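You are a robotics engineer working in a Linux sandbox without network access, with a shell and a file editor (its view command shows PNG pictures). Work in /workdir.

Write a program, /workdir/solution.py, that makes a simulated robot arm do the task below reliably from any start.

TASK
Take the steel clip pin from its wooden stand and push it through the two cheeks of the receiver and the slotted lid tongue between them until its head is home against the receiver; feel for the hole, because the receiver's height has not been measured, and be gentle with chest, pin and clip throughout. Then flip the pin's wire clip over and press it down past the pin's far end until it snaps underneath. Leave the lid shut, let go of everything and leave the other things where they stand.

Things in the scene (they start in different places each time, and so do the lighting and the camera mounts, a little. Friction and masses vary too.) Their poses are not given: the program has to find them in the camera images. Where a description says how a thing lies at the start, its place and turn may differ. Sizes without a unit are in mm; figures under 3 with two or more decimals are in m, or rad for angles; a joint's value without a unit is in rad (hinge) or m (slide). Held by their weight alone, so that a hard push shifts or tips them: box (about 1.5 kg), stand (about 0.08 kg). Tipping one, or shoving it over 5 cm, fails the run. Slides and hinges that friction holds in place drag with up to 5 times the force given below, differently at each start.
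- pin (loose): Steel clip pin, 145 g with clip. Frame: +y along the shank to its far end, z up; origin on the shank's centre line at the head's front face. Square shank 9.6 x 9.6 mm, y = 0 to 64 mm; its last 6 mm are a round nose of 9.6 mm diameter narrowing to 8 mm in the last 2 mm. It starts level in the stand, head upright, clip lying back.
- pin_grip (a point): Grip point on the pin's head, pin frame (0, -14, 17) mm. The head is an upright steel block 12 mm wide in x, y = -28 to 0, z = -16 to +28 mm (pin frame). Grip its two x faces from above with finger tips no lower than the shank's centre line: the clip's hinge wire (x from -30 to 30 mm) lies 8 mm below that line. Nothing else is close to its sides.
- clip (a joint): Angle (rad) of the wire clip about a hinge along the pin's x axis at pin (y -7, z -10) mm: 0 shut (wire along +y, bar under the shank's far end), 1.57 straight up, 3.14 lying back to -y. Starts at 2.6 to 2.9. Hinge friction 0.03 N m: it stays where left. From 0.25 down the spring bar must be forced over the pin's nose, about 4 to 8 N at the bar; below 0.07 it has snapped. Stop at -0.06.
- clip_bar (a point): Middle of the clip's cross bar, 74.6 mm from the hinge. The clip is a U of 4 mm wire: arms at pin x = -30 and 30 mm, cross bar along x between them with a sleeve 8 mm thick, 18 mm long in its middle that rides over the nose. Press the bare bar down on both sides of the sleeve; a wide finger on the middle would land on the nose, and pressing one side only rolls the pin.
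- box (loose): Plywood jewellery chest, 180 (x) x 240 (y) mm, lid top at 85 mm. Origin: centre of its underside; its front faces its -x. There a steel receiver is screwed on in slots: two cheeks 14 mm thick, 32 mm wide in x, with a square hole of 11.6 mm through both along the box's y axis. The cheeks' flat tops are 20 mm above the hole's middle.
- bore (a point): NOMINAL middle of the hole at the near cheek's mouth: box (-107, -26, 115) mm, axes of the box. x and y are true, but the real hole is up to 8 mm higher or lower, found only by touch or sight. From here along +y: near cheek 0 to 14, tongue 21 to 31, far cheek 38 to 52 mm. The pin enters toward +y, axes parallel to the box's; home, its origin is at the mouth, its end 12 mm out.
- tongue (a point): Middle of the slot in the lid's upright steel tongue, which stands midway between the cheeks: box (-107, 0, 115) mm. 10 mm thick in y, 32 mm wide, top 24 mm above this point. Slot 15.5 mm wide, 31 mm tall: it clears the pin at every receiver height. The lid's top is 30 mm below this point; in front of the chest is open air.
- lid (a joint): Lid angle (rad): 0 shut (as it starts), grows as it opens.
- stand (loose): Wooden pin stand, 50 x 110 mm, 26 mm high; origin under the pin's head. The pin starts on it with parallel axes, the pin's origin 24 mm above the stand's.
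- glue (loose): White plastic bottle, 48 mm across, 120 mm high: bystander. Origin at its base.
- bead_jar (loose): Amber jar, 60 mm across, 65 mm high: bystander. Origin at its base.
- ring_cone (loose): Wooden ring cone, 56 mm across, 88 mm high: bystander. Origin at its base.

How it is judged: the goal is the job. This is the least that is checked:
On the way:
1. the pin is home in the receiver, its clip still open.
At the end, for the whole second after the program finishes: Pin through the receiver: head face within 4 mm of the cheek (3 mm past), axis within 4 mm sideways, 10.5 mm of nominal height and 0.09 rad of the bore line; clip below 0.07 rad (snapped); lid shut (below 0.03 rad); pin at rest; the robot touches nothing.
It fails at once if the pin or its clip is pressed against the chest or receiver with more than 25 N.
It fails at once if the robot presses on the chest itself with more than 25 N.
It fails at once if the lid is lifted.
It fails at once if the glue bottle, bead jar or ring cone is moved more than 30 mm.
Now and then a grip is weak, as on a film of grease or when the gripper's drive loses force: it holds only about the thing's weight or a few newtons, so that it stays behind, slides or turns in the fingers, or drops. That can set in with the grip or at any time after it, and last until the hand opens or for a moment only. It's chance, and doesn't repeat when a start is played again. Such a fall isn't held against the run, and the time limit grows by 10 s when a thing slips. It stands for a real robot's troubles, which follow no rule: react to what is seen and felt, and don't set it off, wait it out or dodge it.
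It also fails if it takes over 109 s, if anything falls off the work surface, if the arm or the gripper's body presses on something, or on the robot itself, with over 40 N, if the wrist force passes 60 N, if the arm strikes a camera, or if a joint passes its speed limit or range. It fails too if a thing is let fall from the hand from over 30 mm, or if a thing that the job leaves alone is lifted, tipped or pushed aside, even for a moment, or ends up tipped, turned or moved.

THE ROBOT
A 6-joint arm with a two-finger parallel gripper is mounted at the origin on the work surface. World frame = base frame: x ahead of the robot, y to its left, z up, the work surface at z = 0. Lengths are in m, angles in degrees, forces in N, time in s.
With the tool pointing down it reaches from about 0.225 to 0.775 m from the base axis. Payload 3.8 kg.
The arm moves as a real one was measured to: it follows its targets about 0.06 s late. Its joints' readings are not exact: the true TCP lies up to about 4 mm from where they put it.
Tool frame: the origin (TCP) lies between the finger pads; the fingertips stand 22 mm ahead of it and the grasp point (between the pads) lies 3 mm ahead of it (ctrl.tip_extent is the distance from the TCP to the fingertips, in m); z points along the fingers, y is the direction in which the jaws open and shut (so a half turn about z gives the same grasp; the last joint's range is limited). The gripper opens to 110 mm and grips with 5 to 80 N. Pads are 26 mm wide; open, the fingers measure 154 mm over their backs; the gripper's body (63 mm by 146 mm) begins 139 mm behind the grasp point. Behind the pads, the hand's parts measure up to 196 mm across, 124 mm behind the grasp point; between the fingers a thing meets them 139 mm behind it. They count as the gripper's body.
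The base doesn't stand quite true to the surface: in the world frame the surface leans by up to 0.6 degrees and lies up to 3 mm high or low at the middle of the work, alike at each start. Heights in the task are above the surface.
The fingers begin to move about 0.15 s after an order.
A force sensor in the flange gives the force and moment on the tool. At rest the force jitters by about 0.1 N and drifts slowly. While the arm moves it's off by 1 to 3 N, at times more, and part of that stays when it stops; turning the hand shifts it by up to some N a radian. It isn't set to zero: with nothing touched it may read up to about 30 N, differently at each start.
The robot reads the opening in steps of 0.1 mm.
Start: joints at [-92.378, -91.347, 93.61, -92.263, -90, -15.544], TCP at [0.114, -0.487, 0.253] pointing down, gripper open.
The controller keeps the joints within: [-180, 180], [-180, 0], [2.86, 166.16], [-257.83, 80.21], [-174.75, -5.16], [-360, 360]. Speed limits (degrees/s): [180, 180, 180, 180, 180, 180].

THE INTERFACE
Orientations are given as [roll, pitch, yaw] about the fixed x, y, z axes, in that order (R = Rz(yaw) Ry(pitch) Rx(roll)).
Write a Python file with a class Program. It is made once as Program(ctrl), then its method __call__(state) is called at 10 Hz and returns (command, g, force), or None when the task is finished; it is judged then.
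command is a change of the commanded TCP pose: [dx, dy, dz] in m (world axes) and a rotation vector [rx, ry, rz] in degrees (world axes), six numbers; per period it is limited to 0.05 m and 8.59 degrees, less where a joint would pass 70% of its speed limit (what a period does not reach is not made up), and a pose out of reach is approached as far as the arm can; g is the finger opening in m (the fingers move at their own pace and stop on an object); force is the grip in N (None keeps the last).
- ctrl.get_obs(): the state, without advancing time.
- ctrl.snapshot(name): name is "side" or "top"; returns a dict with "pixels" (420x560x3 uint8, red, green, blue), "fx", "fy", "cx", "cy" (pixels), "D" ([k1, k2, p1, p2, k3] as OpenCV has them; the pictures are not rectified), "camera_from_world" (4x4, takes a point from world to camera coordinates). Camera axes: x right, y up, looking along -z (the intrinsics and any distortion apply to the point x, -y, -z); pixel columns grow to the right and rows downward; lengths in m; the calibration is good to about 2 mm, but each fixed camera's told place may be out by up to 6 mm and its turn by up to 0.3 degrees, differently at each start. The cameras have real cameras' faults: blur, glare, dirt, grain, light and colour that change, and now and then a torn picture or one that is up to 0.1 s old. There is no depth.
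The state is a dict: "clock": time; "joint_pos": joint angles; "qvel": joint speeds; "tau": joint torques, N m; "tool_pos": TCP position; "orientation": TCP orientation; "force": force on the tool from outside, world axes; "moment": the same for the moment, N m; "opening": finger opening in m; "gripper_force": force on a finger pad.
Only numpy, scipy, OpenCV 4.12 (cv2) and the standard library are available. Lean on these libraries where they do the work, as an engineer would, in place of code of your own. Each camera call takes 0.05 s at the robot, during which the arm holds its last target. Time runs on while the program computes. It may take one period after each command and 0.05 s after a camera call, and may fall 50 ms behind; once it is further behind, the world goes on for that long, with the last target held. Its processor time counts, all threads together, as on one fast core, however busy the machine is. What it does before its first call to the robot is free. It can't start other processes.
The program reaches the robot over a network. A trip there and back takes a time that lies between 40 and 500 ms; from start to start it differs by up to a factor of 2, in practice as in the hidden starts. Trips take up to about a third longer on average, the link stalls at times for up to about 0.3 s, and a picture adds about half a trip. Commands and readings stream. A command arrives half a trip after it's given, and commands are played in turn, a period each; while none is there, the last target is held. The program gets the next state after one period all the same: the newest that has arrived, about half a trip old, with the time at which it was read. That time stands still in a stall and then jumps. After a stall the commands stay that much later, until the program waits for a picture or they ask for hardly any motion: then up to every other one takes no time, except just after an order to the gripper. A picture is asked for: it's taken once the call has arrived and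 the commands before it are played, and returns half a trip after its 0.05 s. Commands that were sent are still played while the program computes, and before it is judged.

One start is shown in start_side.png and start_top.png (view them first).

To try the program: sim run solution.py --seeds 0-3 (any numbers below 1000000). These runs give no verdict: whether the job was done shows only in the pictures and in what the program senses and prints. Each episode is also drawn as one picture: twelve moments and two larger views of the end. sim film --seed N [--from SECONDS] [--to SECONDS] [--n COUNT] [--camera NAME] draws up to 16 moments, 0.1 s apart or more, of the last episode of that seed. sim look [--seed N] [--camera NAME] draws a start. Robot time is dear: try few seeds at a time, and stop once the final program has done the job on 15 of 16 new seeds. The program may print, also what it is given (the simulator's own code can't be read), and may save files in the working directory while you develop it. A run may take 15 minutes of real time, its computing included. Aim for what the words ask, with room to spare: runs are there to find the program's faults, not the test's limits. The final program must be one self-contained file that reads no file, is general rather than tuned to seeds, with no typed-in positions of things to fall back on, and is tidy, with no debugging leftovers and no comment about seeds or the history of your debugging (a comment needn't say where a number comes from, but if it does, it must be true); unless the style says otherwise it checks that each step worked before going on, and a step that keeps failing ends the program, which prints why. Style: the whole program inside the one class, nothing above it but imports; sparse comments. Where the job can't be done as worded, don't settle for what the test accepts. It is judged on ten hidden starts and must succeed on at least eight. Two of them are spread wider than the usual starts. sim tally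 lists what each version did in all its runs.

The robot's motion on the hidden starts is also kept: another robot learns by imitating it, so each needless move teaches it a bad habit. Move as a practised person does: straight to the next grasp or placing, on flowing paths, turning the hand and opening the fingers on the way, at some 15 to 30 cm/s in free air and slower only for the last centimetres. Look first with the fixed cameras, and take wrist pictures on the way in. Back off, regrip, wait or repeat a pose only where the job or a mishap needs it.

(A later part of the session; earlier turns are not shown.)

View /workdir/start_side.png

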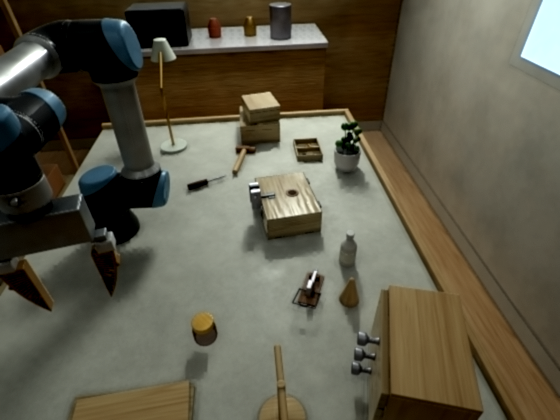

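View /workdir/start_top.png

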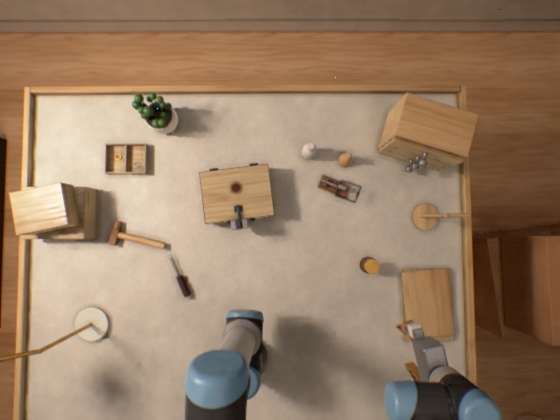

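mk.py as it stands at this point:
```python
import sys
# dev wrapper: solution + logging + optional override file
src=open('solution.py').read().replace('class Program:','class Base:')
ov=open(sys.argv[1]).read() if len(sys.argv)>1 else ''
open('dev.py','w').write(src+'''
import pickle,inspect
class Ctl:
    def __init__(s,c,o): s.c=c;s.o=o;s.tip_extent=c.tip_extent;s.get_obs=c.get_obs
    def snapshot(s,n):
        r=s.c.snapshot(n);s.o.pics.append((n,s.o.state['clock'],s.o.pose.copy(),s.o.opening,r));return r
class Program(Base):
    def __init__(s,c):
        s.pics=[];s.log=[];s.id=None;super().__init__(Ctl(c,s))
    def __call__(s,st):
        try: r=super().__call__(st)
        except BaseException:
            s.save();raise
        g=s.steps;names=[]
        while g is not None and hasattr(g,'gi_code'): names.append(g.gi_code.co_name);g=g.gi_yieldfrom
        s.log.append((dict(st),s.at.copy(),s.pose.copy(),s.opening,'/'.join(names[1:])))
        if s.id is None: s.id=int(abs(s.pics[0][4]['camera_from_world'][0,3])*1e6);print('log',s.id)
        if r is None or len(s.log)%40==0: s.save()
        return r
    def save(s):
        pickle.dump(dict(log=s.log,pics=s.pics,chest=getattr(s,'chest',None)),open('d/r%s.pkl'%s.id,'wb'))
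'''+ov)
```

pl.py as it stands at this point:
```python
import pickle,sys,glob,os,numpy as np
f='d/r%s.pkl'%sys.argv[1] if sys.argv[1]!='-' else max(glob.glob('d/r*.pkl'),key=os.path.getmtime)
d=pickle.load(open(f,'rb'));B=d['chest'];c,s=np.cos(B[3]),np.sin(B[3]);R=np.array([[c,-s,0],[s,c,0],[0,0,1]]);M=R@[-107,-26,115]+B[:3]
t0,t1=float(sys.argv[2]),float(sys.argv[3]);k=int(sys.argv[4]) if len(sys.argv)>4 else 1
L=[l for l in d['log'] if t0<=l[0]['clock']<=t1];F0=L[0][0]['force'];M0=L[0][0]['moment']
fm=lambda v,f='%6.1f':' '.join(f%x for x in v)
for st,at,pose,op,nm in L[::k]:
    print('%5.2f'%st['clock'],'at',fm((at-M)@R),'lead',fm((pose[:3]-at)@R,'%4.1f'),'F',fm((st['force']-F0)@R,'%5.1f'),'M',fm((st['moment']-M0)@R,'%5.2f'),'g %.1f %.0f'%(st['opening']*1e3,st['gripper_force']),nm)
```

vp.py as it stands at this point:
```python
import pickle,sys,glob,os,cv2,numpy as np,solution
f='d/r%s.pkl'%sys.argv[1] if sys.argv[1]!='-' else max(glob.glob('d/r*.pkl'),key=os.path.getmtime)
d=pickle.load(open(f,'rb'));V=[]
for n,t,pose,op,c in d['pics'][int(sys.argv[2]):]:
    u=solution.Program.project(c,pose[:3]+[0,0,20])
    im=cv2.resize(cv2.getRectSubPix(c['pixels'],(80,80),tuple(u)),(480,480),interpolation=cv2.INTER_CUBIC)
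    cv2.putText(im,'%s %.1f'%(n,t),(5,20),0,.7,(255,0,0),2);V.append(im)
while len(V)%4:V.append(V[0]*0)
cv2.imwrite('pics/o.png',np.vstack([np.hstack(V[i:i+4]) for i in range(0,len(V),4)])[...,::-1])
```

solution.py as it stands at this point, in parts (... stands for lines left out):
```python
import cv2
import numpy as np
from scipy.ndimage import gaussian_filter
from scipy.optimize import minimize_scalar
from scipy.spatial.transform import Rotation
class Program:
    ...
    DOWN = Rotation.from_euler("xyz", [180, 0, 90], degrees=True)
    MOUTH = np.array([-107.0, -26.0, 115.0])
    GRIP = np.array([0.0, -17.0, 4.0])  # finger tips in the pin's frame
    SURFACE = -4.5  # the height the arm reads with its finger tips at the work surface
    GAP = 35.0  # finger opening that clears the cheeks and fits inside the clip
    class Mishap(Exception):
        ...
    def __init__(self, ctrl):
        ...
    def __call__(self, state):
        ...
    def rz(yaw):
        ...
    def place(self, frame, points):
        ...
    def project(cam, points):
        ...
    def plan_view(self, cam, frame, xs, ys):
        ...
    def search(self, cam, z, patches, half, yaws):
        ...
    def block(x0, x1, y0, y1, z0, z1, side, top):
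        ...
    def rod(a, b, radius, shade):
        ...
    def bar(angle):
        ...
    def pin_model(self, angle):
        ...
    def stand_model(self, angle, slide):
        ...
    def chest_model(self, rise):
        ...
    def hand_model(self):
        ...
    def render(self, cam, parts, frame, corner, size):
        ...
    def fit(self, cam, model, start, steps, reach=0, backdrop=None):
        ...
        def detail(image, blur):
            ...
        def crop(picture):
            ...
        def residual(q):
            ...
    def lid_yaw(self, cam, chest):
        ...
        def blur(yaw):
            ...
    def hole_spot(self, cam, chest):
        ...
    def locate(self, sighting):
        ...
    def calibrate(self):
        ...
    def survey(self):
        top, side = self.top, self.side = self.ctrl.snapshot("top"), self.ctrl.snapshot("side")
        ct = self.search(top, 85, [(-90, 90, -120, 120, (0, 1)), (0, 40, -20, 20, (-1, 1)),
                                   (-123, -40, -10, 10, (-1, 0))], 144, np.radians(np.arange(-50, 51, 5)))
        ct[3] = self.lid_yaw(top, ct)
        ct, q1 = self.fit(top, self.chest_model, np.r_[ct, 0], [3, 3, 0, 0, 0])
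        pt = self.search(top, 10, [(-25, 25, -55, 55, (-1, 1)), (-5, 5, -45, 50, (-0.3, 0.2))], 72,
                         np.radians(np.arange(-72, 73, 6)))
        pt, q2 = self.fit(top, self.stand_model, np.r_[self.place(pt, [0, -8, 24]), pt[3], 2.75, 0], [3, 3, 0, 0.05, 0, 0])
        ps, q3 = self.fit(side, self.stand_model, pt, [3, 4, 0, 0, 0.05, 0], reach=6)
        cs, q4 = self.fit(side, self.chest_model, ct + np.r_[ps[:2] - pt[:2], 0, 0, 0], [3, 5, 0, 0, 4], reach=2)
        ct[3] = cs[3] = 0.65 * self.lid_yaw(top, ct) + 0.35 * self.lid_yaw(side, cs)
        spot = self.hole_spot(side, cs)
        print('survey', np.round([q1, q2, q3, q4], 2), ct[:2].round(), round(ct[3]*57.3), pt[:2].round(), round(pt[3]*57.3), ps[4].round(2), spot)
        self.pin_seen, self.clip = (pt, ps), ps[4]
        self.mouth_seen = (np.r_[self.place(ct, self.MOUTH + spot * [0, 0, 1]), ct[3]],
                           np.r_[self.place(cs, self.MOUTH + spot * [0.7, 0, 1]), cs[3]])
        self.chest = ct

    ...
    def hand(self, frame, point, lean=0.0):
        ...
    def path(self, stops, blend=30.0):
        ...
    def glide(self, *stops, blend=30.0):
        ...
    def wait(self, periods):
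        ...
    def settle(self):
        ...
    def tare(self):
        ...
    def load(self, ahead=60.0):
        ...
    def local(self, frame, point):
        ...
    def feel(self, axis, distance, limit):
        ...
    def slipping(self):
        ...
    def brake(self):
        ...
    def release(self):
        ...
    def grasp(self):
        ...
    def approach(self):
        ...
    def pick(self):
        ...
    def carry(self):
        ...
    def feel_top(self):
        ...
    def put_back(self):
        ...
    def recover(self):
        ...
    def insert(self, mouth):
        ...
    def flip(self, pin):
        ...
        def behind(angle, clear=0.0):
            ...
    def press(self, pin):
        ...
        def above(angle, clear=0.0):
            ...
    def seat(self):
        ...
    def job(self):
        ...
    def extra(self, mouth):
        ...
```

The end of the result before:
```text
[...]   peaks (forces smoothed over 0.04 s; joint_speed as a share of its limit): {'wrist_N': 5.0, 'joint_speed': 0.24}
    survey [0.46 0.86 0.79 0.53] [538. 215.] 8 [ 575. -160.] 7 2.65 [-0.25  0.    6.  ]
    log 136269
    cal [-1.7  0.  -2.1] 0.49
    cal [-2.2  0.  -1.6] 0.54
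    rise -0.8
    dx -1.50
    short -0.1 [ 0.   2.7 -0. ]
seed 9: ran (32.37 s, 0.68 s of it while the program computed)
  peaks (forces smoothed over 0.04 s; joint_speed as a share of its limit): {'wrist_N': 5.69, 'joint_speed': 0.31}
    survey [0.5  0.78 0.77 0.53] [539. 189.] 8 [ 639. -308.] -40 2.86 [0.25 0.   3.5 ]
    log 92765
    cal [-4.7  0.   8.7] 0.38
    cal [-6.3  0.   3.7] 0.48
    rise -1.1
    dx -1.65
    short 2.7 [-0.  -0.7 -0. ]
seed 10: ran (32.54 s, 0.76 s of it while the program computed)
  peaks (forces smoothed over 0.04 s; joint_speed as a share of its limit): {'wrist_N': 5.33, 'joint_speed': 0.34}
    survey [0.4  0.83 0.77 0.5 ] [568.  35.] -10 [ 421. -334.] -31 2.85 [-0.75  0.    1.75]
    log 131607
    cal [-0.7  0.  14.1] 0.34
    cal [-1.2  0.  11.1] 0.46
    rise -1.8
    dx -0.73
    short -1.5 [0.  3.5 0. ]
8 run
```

```bash
cd /workdir; sed -i 's/self.MOUTH + spot \* \[0.7, 0, 1\]/self.MOUTH + spot * [0, 0, 1] - [1.5, 0, 0]/' solution.py
cat > e4.py <<'E'
    dropped=False
    def slipping(s):
        if not s.dropped:
            if not hasattr(s,'t0'): s.t0=s.state['clock'];s.when=[1.3,1.8,2.3,3.0,4.5,6.3][s.id%6];print('drop at',s.when)
            if s.state['clock']>s.t0+s.when:
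                s.opening=14;s.dropped=1
            return super().slipping()
        s.dropped+=1
        if s.dropped<8:
            if s.dropped==4:s.opening=0
            return s.dropped==7
        return super().slipping()
E
python3 mk.py e4.py; sim run dev.py --seeds 0-7 2>&1 | grep -v -e drawn -e printed -e cal -e survey
cat > vf.py <<'E'
import pickle,sys,cv2,numpy as np
V=[]
for i in sys.argv[1:]:
    d=pickle.load(open('d/r%s.pkl'%i,'rb'))
    V.append(cv2.resize(np.hstack([d['pics'][-2][4]['pixels'][150:320,150:370],d['pics'][-1][4]['pixels'][140:310,170:350]]),None,fx=2.5,fy=2.5,interpolation=cv2.INTER_CUBIC))
if len(V)%2:V.append(V[0]*0)
cv2.imwrite('pics/o.png',np.vstack([np.hstack(V[i:i+2]) for i in range(0,len(V),2)])[...,::-1])
E
python3 vf.py 111150 89328 123394 101017 101185 103851 124725 106551
```

View /workdir/pics/o.png

```text
seed 0: ran (13.17 s, 0.46 s of it while the program computed)
  peaks (forces smoothed over 0.04 s; joint_speed as a share of its limit): {'wrist_N': 2.95, 'joint_speed': 0.25}
    log 111150
    drop at 1.3
    7.9 s: the grip slipped 0.014006 0.0 [523. -63. 162.]
    Stopped: lost the pin
seed 1: ran (21.77 s, 1.47 s of it while the program computed)
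  peaks (forces smoothed over 0.04 s; joint_speed as a share of its limit): {'wrist_N': 1.68, 'joint_speed': 0.18}
    log 89328
    drop at 1.3
    5.7 s: the grip slipped 0.011026 11.929921656847 [ 577. -225.   24.]
    refit [ 0.35  0.31  0.   -0.01  0.    0.16] 0.5717114818996054 0.2917454856070174
    10.1 s: the fingers missed the head 0.008195 70.0119430648192 [ 578. -225.   24.]
    refit [-0.04  0.2   0.   -0.    0.   -0.21] 0.5784952901651743 0.29556976994217843
    14.2 s: the fingers missed the head 0.008195 70.0125363035113 [ 578. -225.   24.]
    refit [ 0.18 -0.33  0.   -0.   -0.01  0.91] 0.5804946718281583 0.2931917735174304
    18.1 s: the fingers missed the head 0.008195 70.03887366819981 [ 578. -226.   24.]
    refit [-0.22  0.58  0.    0.    0.01 -0.89] 0.5753825890973528 0.2930437848355151
    Stopped: the pin could not be seated
seed 2: ran (20.01 s, 0.84 s of it while the program computed)
  peaks (forces smoothed over 0.04 s; joint_speed as a share of its limit): {'wrist_N': 2.86, 'joint_speed': 0.24}
    log 123394
    drop at 4.5
    rise 0.9
    10.7 s: the grip slipped 0.011026 0.0 [480.  85. 141.]
    refit [ 0.46 -5.85  0.   -0.02 -0.02  7.31] 0.30983470517822953 0.34592703544186965
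    Stopped: lost the pin
seed 3: ran (16.0 s, 0.8 s of it while the program computed)
  peaks (forces smoothed over 0.04 s; joint_speed as a share of its limit): {'wrist_N': 2.74, 'joint_speed': 0.25}
    log 101017
    drop at 1.8
    8.0 s: the grip slipped 0.013409999999999998 0.0 [441. -44. 138.]
    refit [ 1.13  2.52  0.   -0.01 -0.05  0.23] 0.28843519956164254 0.2943884941978805
    Stopped: lost the pin
seed 4: ran (18.01 s, 0.68 s of it while the program computed)
  peaks (forces smoothed over 0.04 s; joint_speed as a share of its limit): {'wrist_N': 2.52, 'joint_speed': 0.26}
    log 101185
    drop at 1.8
    8.6 s: the grip slipped 0.014006 0.0 [494. -50. 150.]
    refit [ 4.490e+00 -8.470e+00  0.000e+00 -1.000e-02 -1.400e-01  1.129e+01] 0.33906030388325503 0.36217438807296576
    Stopped: lost the pin
seed 5: ran (19.02 s, 0.91 s of it while the program computed)
  peaks (forces smoothed over 0.04 s; joint_speed as a share of its limit): {'wrist_N': 2.74, 'joint_speed': 0.33}
    log 103851
    drop at 3.0
    rise 6.4
    9.5 s: the pin is not level in the fingers 0.013409999999999998 0.0 [457. 124. 139.]
    refit [-1.55 -1.46  0.    0.02 -0.09  3.65] 0.32505053814052853 0.471930740945942
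    Stopped: lost the pin
seed 6: ran (23.79 s, 1.42 s of it while the program computed)
  peaks (forces smoothed over 0.04 s; joint_speed as a share of its limit): {'wrist_N': 2.09, 'joint_speed': 0.18}
    log 124725
    drop at 3.0
    6.1 s: the grip slipped 0.009833999999999999 24.16928304045996 [ 525. -260.   24.]
    refit [-0.19  0.83  0.   -0.    0.01 -1.14] 0.5054674962917477 0.16137547037851685
    11.2 s: the fingers missed the head 0.007897 70.00218809117541 [ 525. -259.   24.]
    refit [ 0.21  0.04  0.   -0.   -0.    0.81] 0.5094002121957915 0.13558201649157986
    15.4 s: the fingers missed the head 0.007897 70.00962376820098 [ 525. -259.   23.]
    refit [ 0.03  0.09  0.    0.   -0.    0.06] 0.49803870545026463 0.12468589218127502
    19.8 s: the fingers missed the head 0.007897 70.00401253968448 [ 525. -259.   24.]
    refit [ 0.15  0.05  0.   -0.   -0.   -0.2 ] 0.504590110135646 0.12329474665435813
    Stopped: the pin could not be seated
seed 7: ran (26.47 s, 1.12 s of it while the program computed)
  peaks (forces smoothed over 0.04 s; joint_speed as a share of its limit): {'wrist_N': 2.76, 'joint_speed': 0.26}
    log 106551
    drop at 3.0
    rise 6.3
    8.8 s: the pin is not level in the fingers 0.013708 0.0 [386.  70. 142.]
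    refit [ 0.29  3.53  0.   -0.01 -0.08 -4.04] 0.3930765355729513 0.4680147006091858
    15.7 s: the fingers missed the head 0.00044699999999999997 0.0 [ 438. -247.   24.]
    refit [-0.06  2.01  0.    0.    0.02 -1.95] 0.39234503963352907 0.4801812061379016
    19.5 s: the fingers missed the head 0.00044699999999999997 0.0 [ 438. -245.   23.]
    refit [ 0.28  1.99  0.    0.    0.02 -2.05] 0.40038209491865717 0.468616450074269
    23.2 s: the fingers missed the head 0.00044699999999999997 0.0 [ 438. -243.   23.]
    refit [ 0.11  0.8   0.    0.    0.01 -0.86] 0.396142737480187 0.48162262961877
    Stopped: the pin could not be seated
8 run
```

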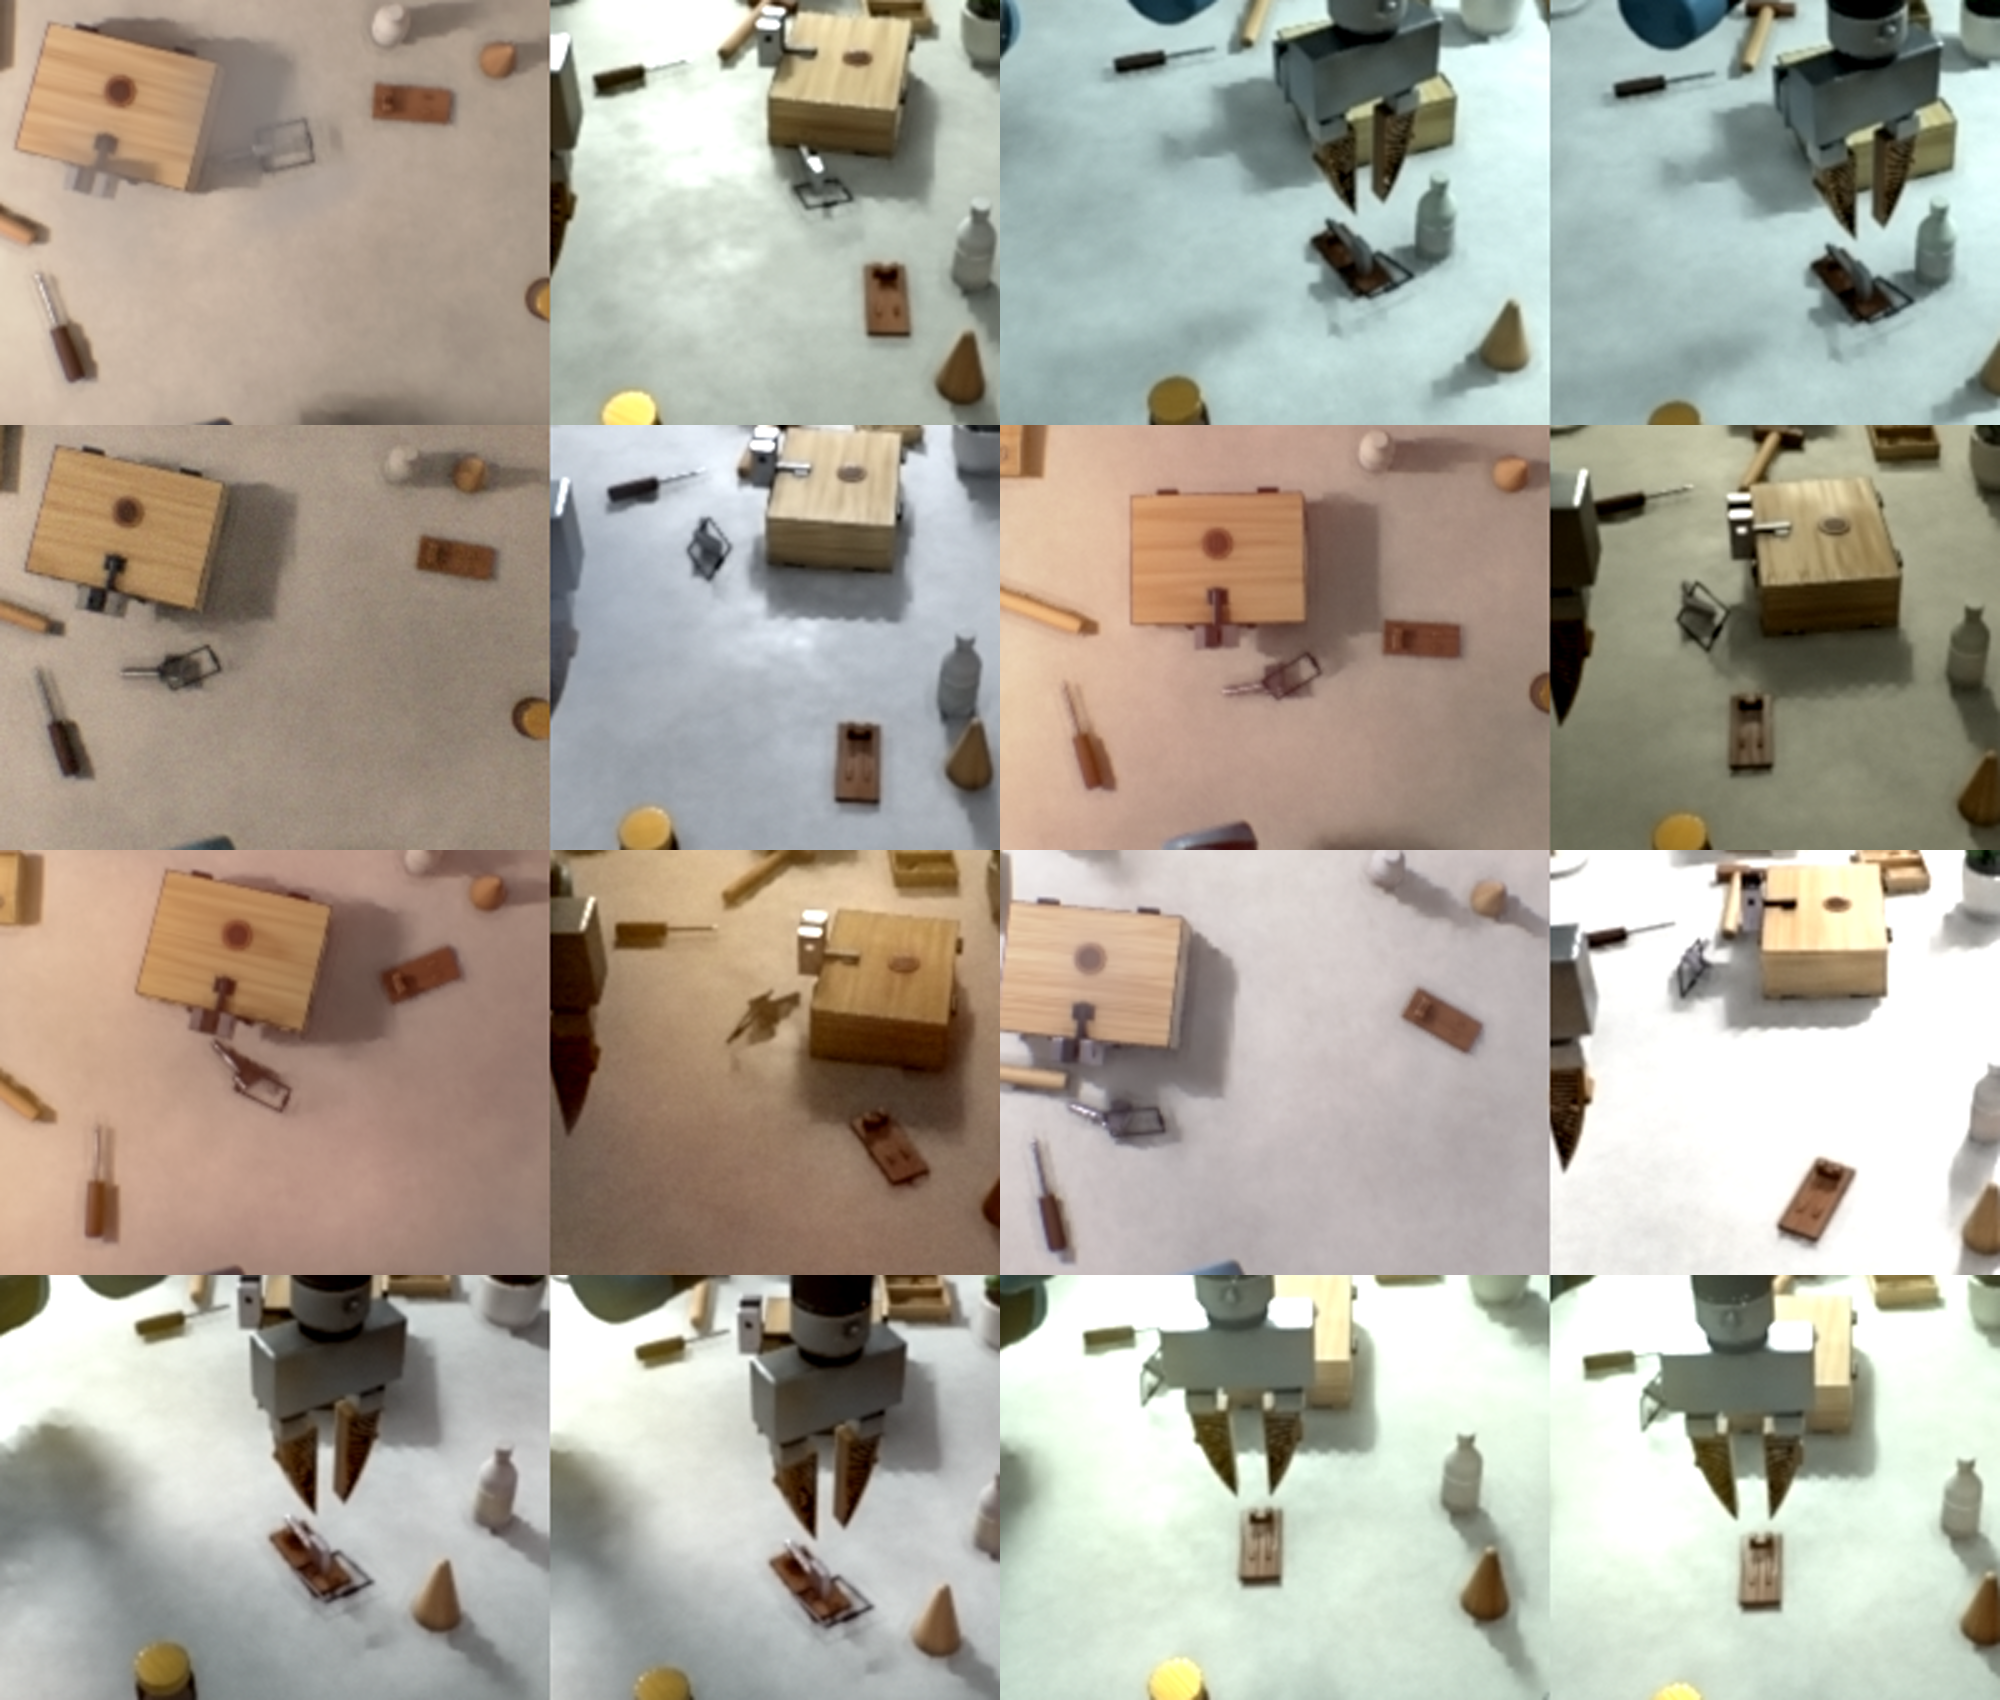

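```bash
cd /workdir; python3 pl.py 89328 5.0 10.5 | cut -c1-32,52-; python3 pl.py 124725 5.6 7.5| cut -c1-32,52-
```

```text
 5.06 at   -2.5 -288.8  -85.4 le   0.0   0.0   0.0 M  0.00  0.00  0.00 g 35.0 0 seat/pick/grasp
 5.15 at   -2.4 -288.8  -87.1 le   0.6  -0.2   0.3 M -0.00  0.01  0.00 g 35.0 0 seat/pick/grasp
 5.26 at   -2.4 -288.9  -87.1 le   0.5   0.1   0.5 M -0.00 -0.01  0.00 g 35.0 0 seat/pick/grasp
 5.36 at   -2.3 -288.9  -87.0 le   0.6   0.1   0.4 M  0.00  0.00 -0.00 g 28.2 0 seat/pick/grasp
 5.46 at   -2.4 -289.0  -87.0 le   0.4  -0.2   0.0 M  0.01  0.06 -0.00 g 9.5 70 seat/carry/glide
 5.56 at   -2.4 -289.0  -87.0 le   0.5  -0.3   0.2 M  0.01  0.05 -0.00 g 9.5 70 seat/carry/glide
 5.66 at   -2.5 -288.8  -86.2 le   0.3  -0.1  -1.3 M  0.02  0.01  0.01 g 11.0 12 recover/put_back/settle
 5.76 at   -2.5 -288.9  -82.6 le  -0.0   0.1  -1.3 M -0.04  0.08  0.01 g 11.6 3 recover/put_back/settle
 5.86 at   -2.2 -289.1  -78.7 le   0.2  -0.7  -0.5 M -0.06  0.09  0.00 g 11.6 3 recover/put_back/tare
 5.96 at   -2.3 -289.0  -78.7 le   0.1  -0.6  -0.5 M -0.11  0.08  0.00 g 11.6 3 recover/put_back/tare
 6.06 at   -2.3 -289.0  -78.7 le  -0.1  -0.7  -0.4 M -0.09  0.07  0.01 g 10.6 12 recover/put_back
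 6.16 at   -2.3 -289.0  -78.7 le   0.3  -0.8  -0.2 M -0.09  0.07  0.01 g 10.6 12 recover/put_back
 6.26 at   -2.3 -289.1  -79.4 le  -0.3  -0.1   0.9 M -0.07  0.17  0.02 g 10.6 12 recover/put_back
 6.36 at   -2.3 -289.1  -81.3 le  -0.1  -0.1   0.6 M -0.05  0.09  0.02 g 10.7 12 recover/put_back
 6.46 at   -2.3 -289.0  -83.4 le  -0.3  -0.2   1.0 M -0.03  0.09 -0.00 g 10.9 12 recover/put_back
 6.56 at   -2.3 -289.0  -85.4 le   0.4  -0.4   1.2 M -0.05  0.10 -0.01 g 11.0 12 recover/put_back/settle
 6.65 at   -2.4 -289.0  -86.8 le   0.4  -0.4   1.0 M -0.04  0.06 -0.02 g 11.0 12 recover/release
 6.76 at   -2.3 -289.0  -86.9 le   0.1  -0.0   1.4 M  0.01  0.16  0.00 g 11.0 12 recover/release
 6.86 at   -2.3 -289.0  -86.9 le   0.3   0.1   1.1 M  0.01  0.15  0.01 g 11.0 12 recover/release
 6.96 at   -2.3 -289.0  -87.0 le   0.5   0.1   0.2 M  0.01 -0.00  0.00 g 17.9 0 recover/glide
 7.06 at   -2.3 -288.9  -87.0 le   0.7  -0.1   0.1 M -0.01  0.00 -0.00 g 32.8 0 recover/glide
 7.16 at   -2.4 -288.8  -86.2 le   0.5   0.3  -0.7 M -0.00 -0.01  0.00 g 34.7 0 recover/glide
 7.26 at   -2.5 -288.8  -82.3 le   0.1  -0.7  -1.4 M -0.00  0.01 -0.00 g 35.0 0 recover/glide
 7.35 at   -2.5 -288.8  -74.7 le  -0.9  -0.8  -1.1 M  0.00  0.01  0.00 g 35.0 0 recover/glide
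 7.46 at   -2.4 -288.8  -60.9 le   0.8  -0.7  -0.1 M -0.02 -0.01  0.01 g 35.0 0 recover/glide
 7.56 at   -2.3 -289.0  -44.5 le  -0.2  -0.8  -1.3 M -0.02 -0.00 -0.00 g 35.0 0 recover/glide
 7.65 at   -2.3 -289.0  -29.1 le  -0.1  -1.4  -0.2 M -0.02 -0.01 -0.01 g 35.0 0 recover/glide
 7.75 at   -2.2 -289.1  -14.5 le  -0.2  -1.7   1.2 M -0.03 -0.01 -0.01 g 35.0 0 recover/glide
 7.86 at   -2.2 -289.1   -3.6 le   0.2  -0.2  -0.6 M -0.02 -0.01 -0.00 g 35.0 0 recover/wait
 7.96 at   -2.1 -289.1    1.7 le   0.9  -0.5  -0.2 M -0.03 -0.01  0.00 g 35.0 0 recover/wait
 8.06 at   -2.2 -289.1    3.2 le   0.3  -0.2  -0.1 M -0.02 -0.00 -0.01 g 35.0 0 seat/pick/glide
 8.54 at   -2.3 -289.0    3.0 le   0.6  -0.4  -0.5 M -0.03 -0.00 -0.00 g 35.0 0 seat/pick/glide
 8.63 at   -2.3 -289.0    2.4 leF   0.4  -0.2   0.3 M -0.01 -0.02  0.01 g 35.0 0 seat/pick/glide
 8.74 at   -2.2 -289.1   -1.6 leF   0.6  -0.8   0.1 M -0.03 -0.01  0.00 g 35.0 0 seat/pick/glide
 8.84 at   -2.2 -289.1   -9.7 leF   0.6  -1.3   1.1 M -0.01 -0.01  0.01 g 35.0 0 seat/pick/glide
 8.94 at   -2.3 -289.0  -20.5 leF  -0.4  -0.2  -0.7 M -0.02 -0.01  0.00 g 35.0 0 seat/pick/glide
 9.03 at   -2.4 -289.0  -30.9 leF   0.5  -1.1  -0.4 M -0.02 -0.00 -0.02 g 35.0 0 seat/pick/glide
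 9.14 at   -2.4 -289.0  -43.1 leF   0.4  -0.0   0.8 M -0.02 -0.00 -0.01 g 35.0 0 seat/pick/glide
 9.24 at   -2.5 -288.9  -53.5 leF   0.9  -0.1   0.1 M -0.00  0.00 -0.01 g 35.0 0 seat/pick/glide
 9.34 at   -2.5 -288.9  -61.4 leF  -0.2  -0.6  -0.0 M  0.00 -0.01 -0.01 g 35.0 0 seat/pick/glide
 9.44 at   -2.5 -289.0  -67.9 leF   0.1  -0.3   0.6 M -0.00 -0.00  0.00 g 35.0 0 seat/pick/glide
 9.54 at   -2.4 -289.0  -74.4 leF   0.6   0.1   0.3 M -0.01 -0.00  0.00 g 35.0 0 seat/pick/glide
 9.64 at   -2.5 -289.1  -80.8 le   0.2  -0.7  -0.0 M  0.00 -0.01 -0.00 g 35.0 0 seat/pick
 9.74 at   -2.6 -288.9  -85.6 le   0.6  -0.4   0.5 M  0.02  0.00 -0.01 g 35.0 0 seat/pick/grasp
 9.84 at   -2.6 -288.9  -87.2 le   0.1  -0.3   0.2 M  0.01 -0.00 -0.00 g 35.0 0 seat/pick/grasp
 9.94 at   -2.5 -289.0  -87.1 le  -0.0  -0.2   0.1 M -0.01 -0.00  0.01 g 35.0 0 seat/pick/grasp
10.04 at   -2.5 -289.0  -87.0 le   0.1  -0.6   0.1 M -0.00 -0.02  0.01 g 28.2 0 seat/pick/grasp
10.14 at   -2.5 -289.0  -87.0 le  -0.0  -0.5   0.1 M -0.02 -0.03  0.02 g 8.2 70 recover/put_back/settle
10.24 at   -2.4 -289.0  -86.9 le   0.1  -0.3   0.2 M -0.01 -0.02  0.00 g 8.2 70 recover/put_back/tare
10.34 at   -2.4 -289.0  -87.0 le   0.3  -0.2  -0.0 M -0.01 -0.01  0.01 g 8.2 70 recover/put_back/tare
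10.44 at   -2.5 -289.0  -87.0 le   0.2  -0.4   0.3 M -0.02  0.01  0.01 g 11.0 12 recover/put_back/settle
 5.61 at  115.8 -409.4  -87.2 le   0.0   0.0   0.0 M  0.00  0.00  0.00 g 35.0 0 seat/pick/grasp
 5.71 at  116.0 -409.4  -87.0 le   0.3   0.0  -0.2 M -0.01  0.00  0.00 g 35.0 0 seat/pick/grasp
 5.81 at  115.9 -409.5  -87.0 le   0.2  -0.2  -0.2 M -0.01  0.01  0.01 g 23.4 0 seat/pick/grasp
 5.91 at  115.9 -409.5  -87.0 le   0.4  -0.0   0.0 M -0.00  0.03  0.00 g 9.5 70 seat/carry/glide
 6.01 at  116.0 -409.5  -87.0 le   0.4  -0.0  -0.3 M -0.01  0.03  0.01 g 9.5 70 seat/carry/glide
 6.11 at  116.0 -409.5  -87.0 le   0.2  -0.0   0.0 M -0.04  0.04  0.01 g 9.8 24 recover/put_back/settle
 6.21 at  115.8 -409.3  -85.8 le   0.1   0.3  -1.3 M -0.01  0.01  0.01 g 10.0 23 recover/put_back/settle
 6.31 at  115.7 -409.3  -81.5 le   0.1   0.2  -2.4 M  0.01  0.02  0.02 g 10.0 23 recover/put_back/settle
 6.41 at  116.1 -409.5  -78.3 le  -0.2   0.8  -1.9 M -0.02  0.03  0.02 g 10.0 23 recover/put_back/tare
 6.51 at  115.9 -409.5  -78.4 le   0.1   0.4  -2.4 M  0.00  0.04  0.01 g 10.0 23 recover/put_back/tare
 6.61 at  115.9 -409.4  -78.5 le   0.2   0.4  -2.2 M  0.04  0.04  0.01 g 10.7 11 recover/put_back
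 6.71 at  115.9 -409.4  -78.5 le  -0.1   0.1  -2.1 M -0.01  0.05  0.00 g 10.9 12 recover/put_back
 6.81 at  115.9 -409.4  -78.5 le   0.1   0.1  -2.4 M -0.01  0.04  0.01 g 10.9 12 recover/put_back
 6.91 at  115.9 -409.4  -79.5 le  -0.0  -0.3  -2.2 M -0.01  0.03  0.01 g 10.9 12 recover/put_back
 7.01 at  115.9 -409.4  -81.5 le  -0.4   0.4  -1.5 M -0.00  0.03  0.04 g 10.9 12 recover/put_back
 7.11 at  115.9 -409.4  -83.6 le  -0.4   0.5  -1.1 M -0.01  0.01  0.01 g 10.9 12 recover/put_back/settle
 7.21 at  115.8 -409.4  -85.1 le   0.1  -0.2  -1.6 M -0.02 -0.00  0.00 g 10.9 12 recover/put_back/settle
 7.31 at  115.9 -409.4  -86.4 le   0.3   0.4  -1.0 M -0.01 -0.01  0.01 g 10.9 12 recover/put_back/settle
 7.41 at  115.9 -409.4  -87.0 le  -0.6   0.6   2.1 M  0.20  0.33  0.02 g 10.9 12 recover/release
```

```bash
cd /workdir; cat > ck.py <<'E'
import pickle,cv2,numpy as np,solution,sys
np.set_printoptions(precision=2,suppress=True,linewidth=200)
class C: tip_extent=.022
P=solution.Program(C())
for s in range(12):
    d=pickle.load(open(f'd/s{s}.pkl','rb'))
    for n in('top','side'):
        I=[cv2.GaussianBlur(x['pixels'].mean(2),(0,0),1.5) for x in d[n]];I=[i/i.mean() for i in I];m=np.median(I,0)
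        e=[np.sort(np.abs(i-m).mean(1))[-10] for i in I]
        if max(e)>.02: print(s,n,np.array(e))
for id in(136269,92765,131607):
    d=pickle.load(open('d/r%d.pkl'%id,'rb'));pose=d['pics'][-1][2]
    fr=np.r_[P.place(pose,[0,-73.6,-90+9.5]),pose[3]]
    u=[]
    for k,b in((-2,0),(-1,1)):
        c=d['pics'][k][4];bk=d['pics'][b][4]
        def m(a): p=P.pin_model(a);return p[:1]+p[3:8]
        p,q=P.fit(c,m,np.r_[fr,0],[3,3,0,0,0] if b==0 else [3,0,3,0,0],reach=4,backdrop=bk)
        print(id,d['pics'][k][0],p[:3]-fr[:3],q,[P.fit(c,m,np.r_[p[:4],a],[2,0,2,0,.05],backdrop=bk)[0][4].round(2) for a in(0,.1,.2)] if b else '')
        u.append(cv2.resize(cv2.getRectSubPix(c['pixels'],(50,50),tuple(P.project(c,P.place(fr,[0,25,0])))),(400,400),interpolation=cv2.INTER_CUBIC))
    cv2.imwrite('pics/k%d.png'%id,np.vstack(u)[...,::-1])
cv2.imwrite('pics/o.png',np.hstack([cv2.imread('pics/k%d.png'%i) for i in(136269,92765,131607)]))
E
OMP_NUM_THREADS=1 python3 ck.py
```

View /workdir/pics/o.png

```text
1 side [0.01 0.1  0.01]
2 top [0.01 0.06 0.01]
4 top [0.08 0.07 0.08]
4 side [0.04 0.1  0.03]
6 top [0.08 0.03 0.03]
6 side [0.1  0.18 0.1 ]
7 side [0.04 0.02 0.05]
8 top [0.1  0.06 0.11]
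9 side [0.02 0.01 0.03]
10 side [0.06 0.04 0.29]
11 top [0.14 0.24 0.15]
11 side [0.32 0.54 0.32]
136269 top [0.1  3.83 0.  ] 0.7815950051433654 
136269 side [-1.6   0.   -2.32] 0.704129069092857 [np.float64(0.02), np.float64(0.06), np.float64(0.21)]
92765 top [6.69 4.75 0.  ] 0.682290255635504 
92765 side [-6.69  0.    4.48] 0.8221159335432392 [np.float64(0.02), np.float64(0.02), np.float64(0.15)]
131607 top [0.37 2.58 0.  ] 0.6326088215394232 
131607 side [-2.26  0.   10.78] 0.8508394519235589 [np.float64(-0.01), np.float64(-0.01), np.float64(0.2)]
```

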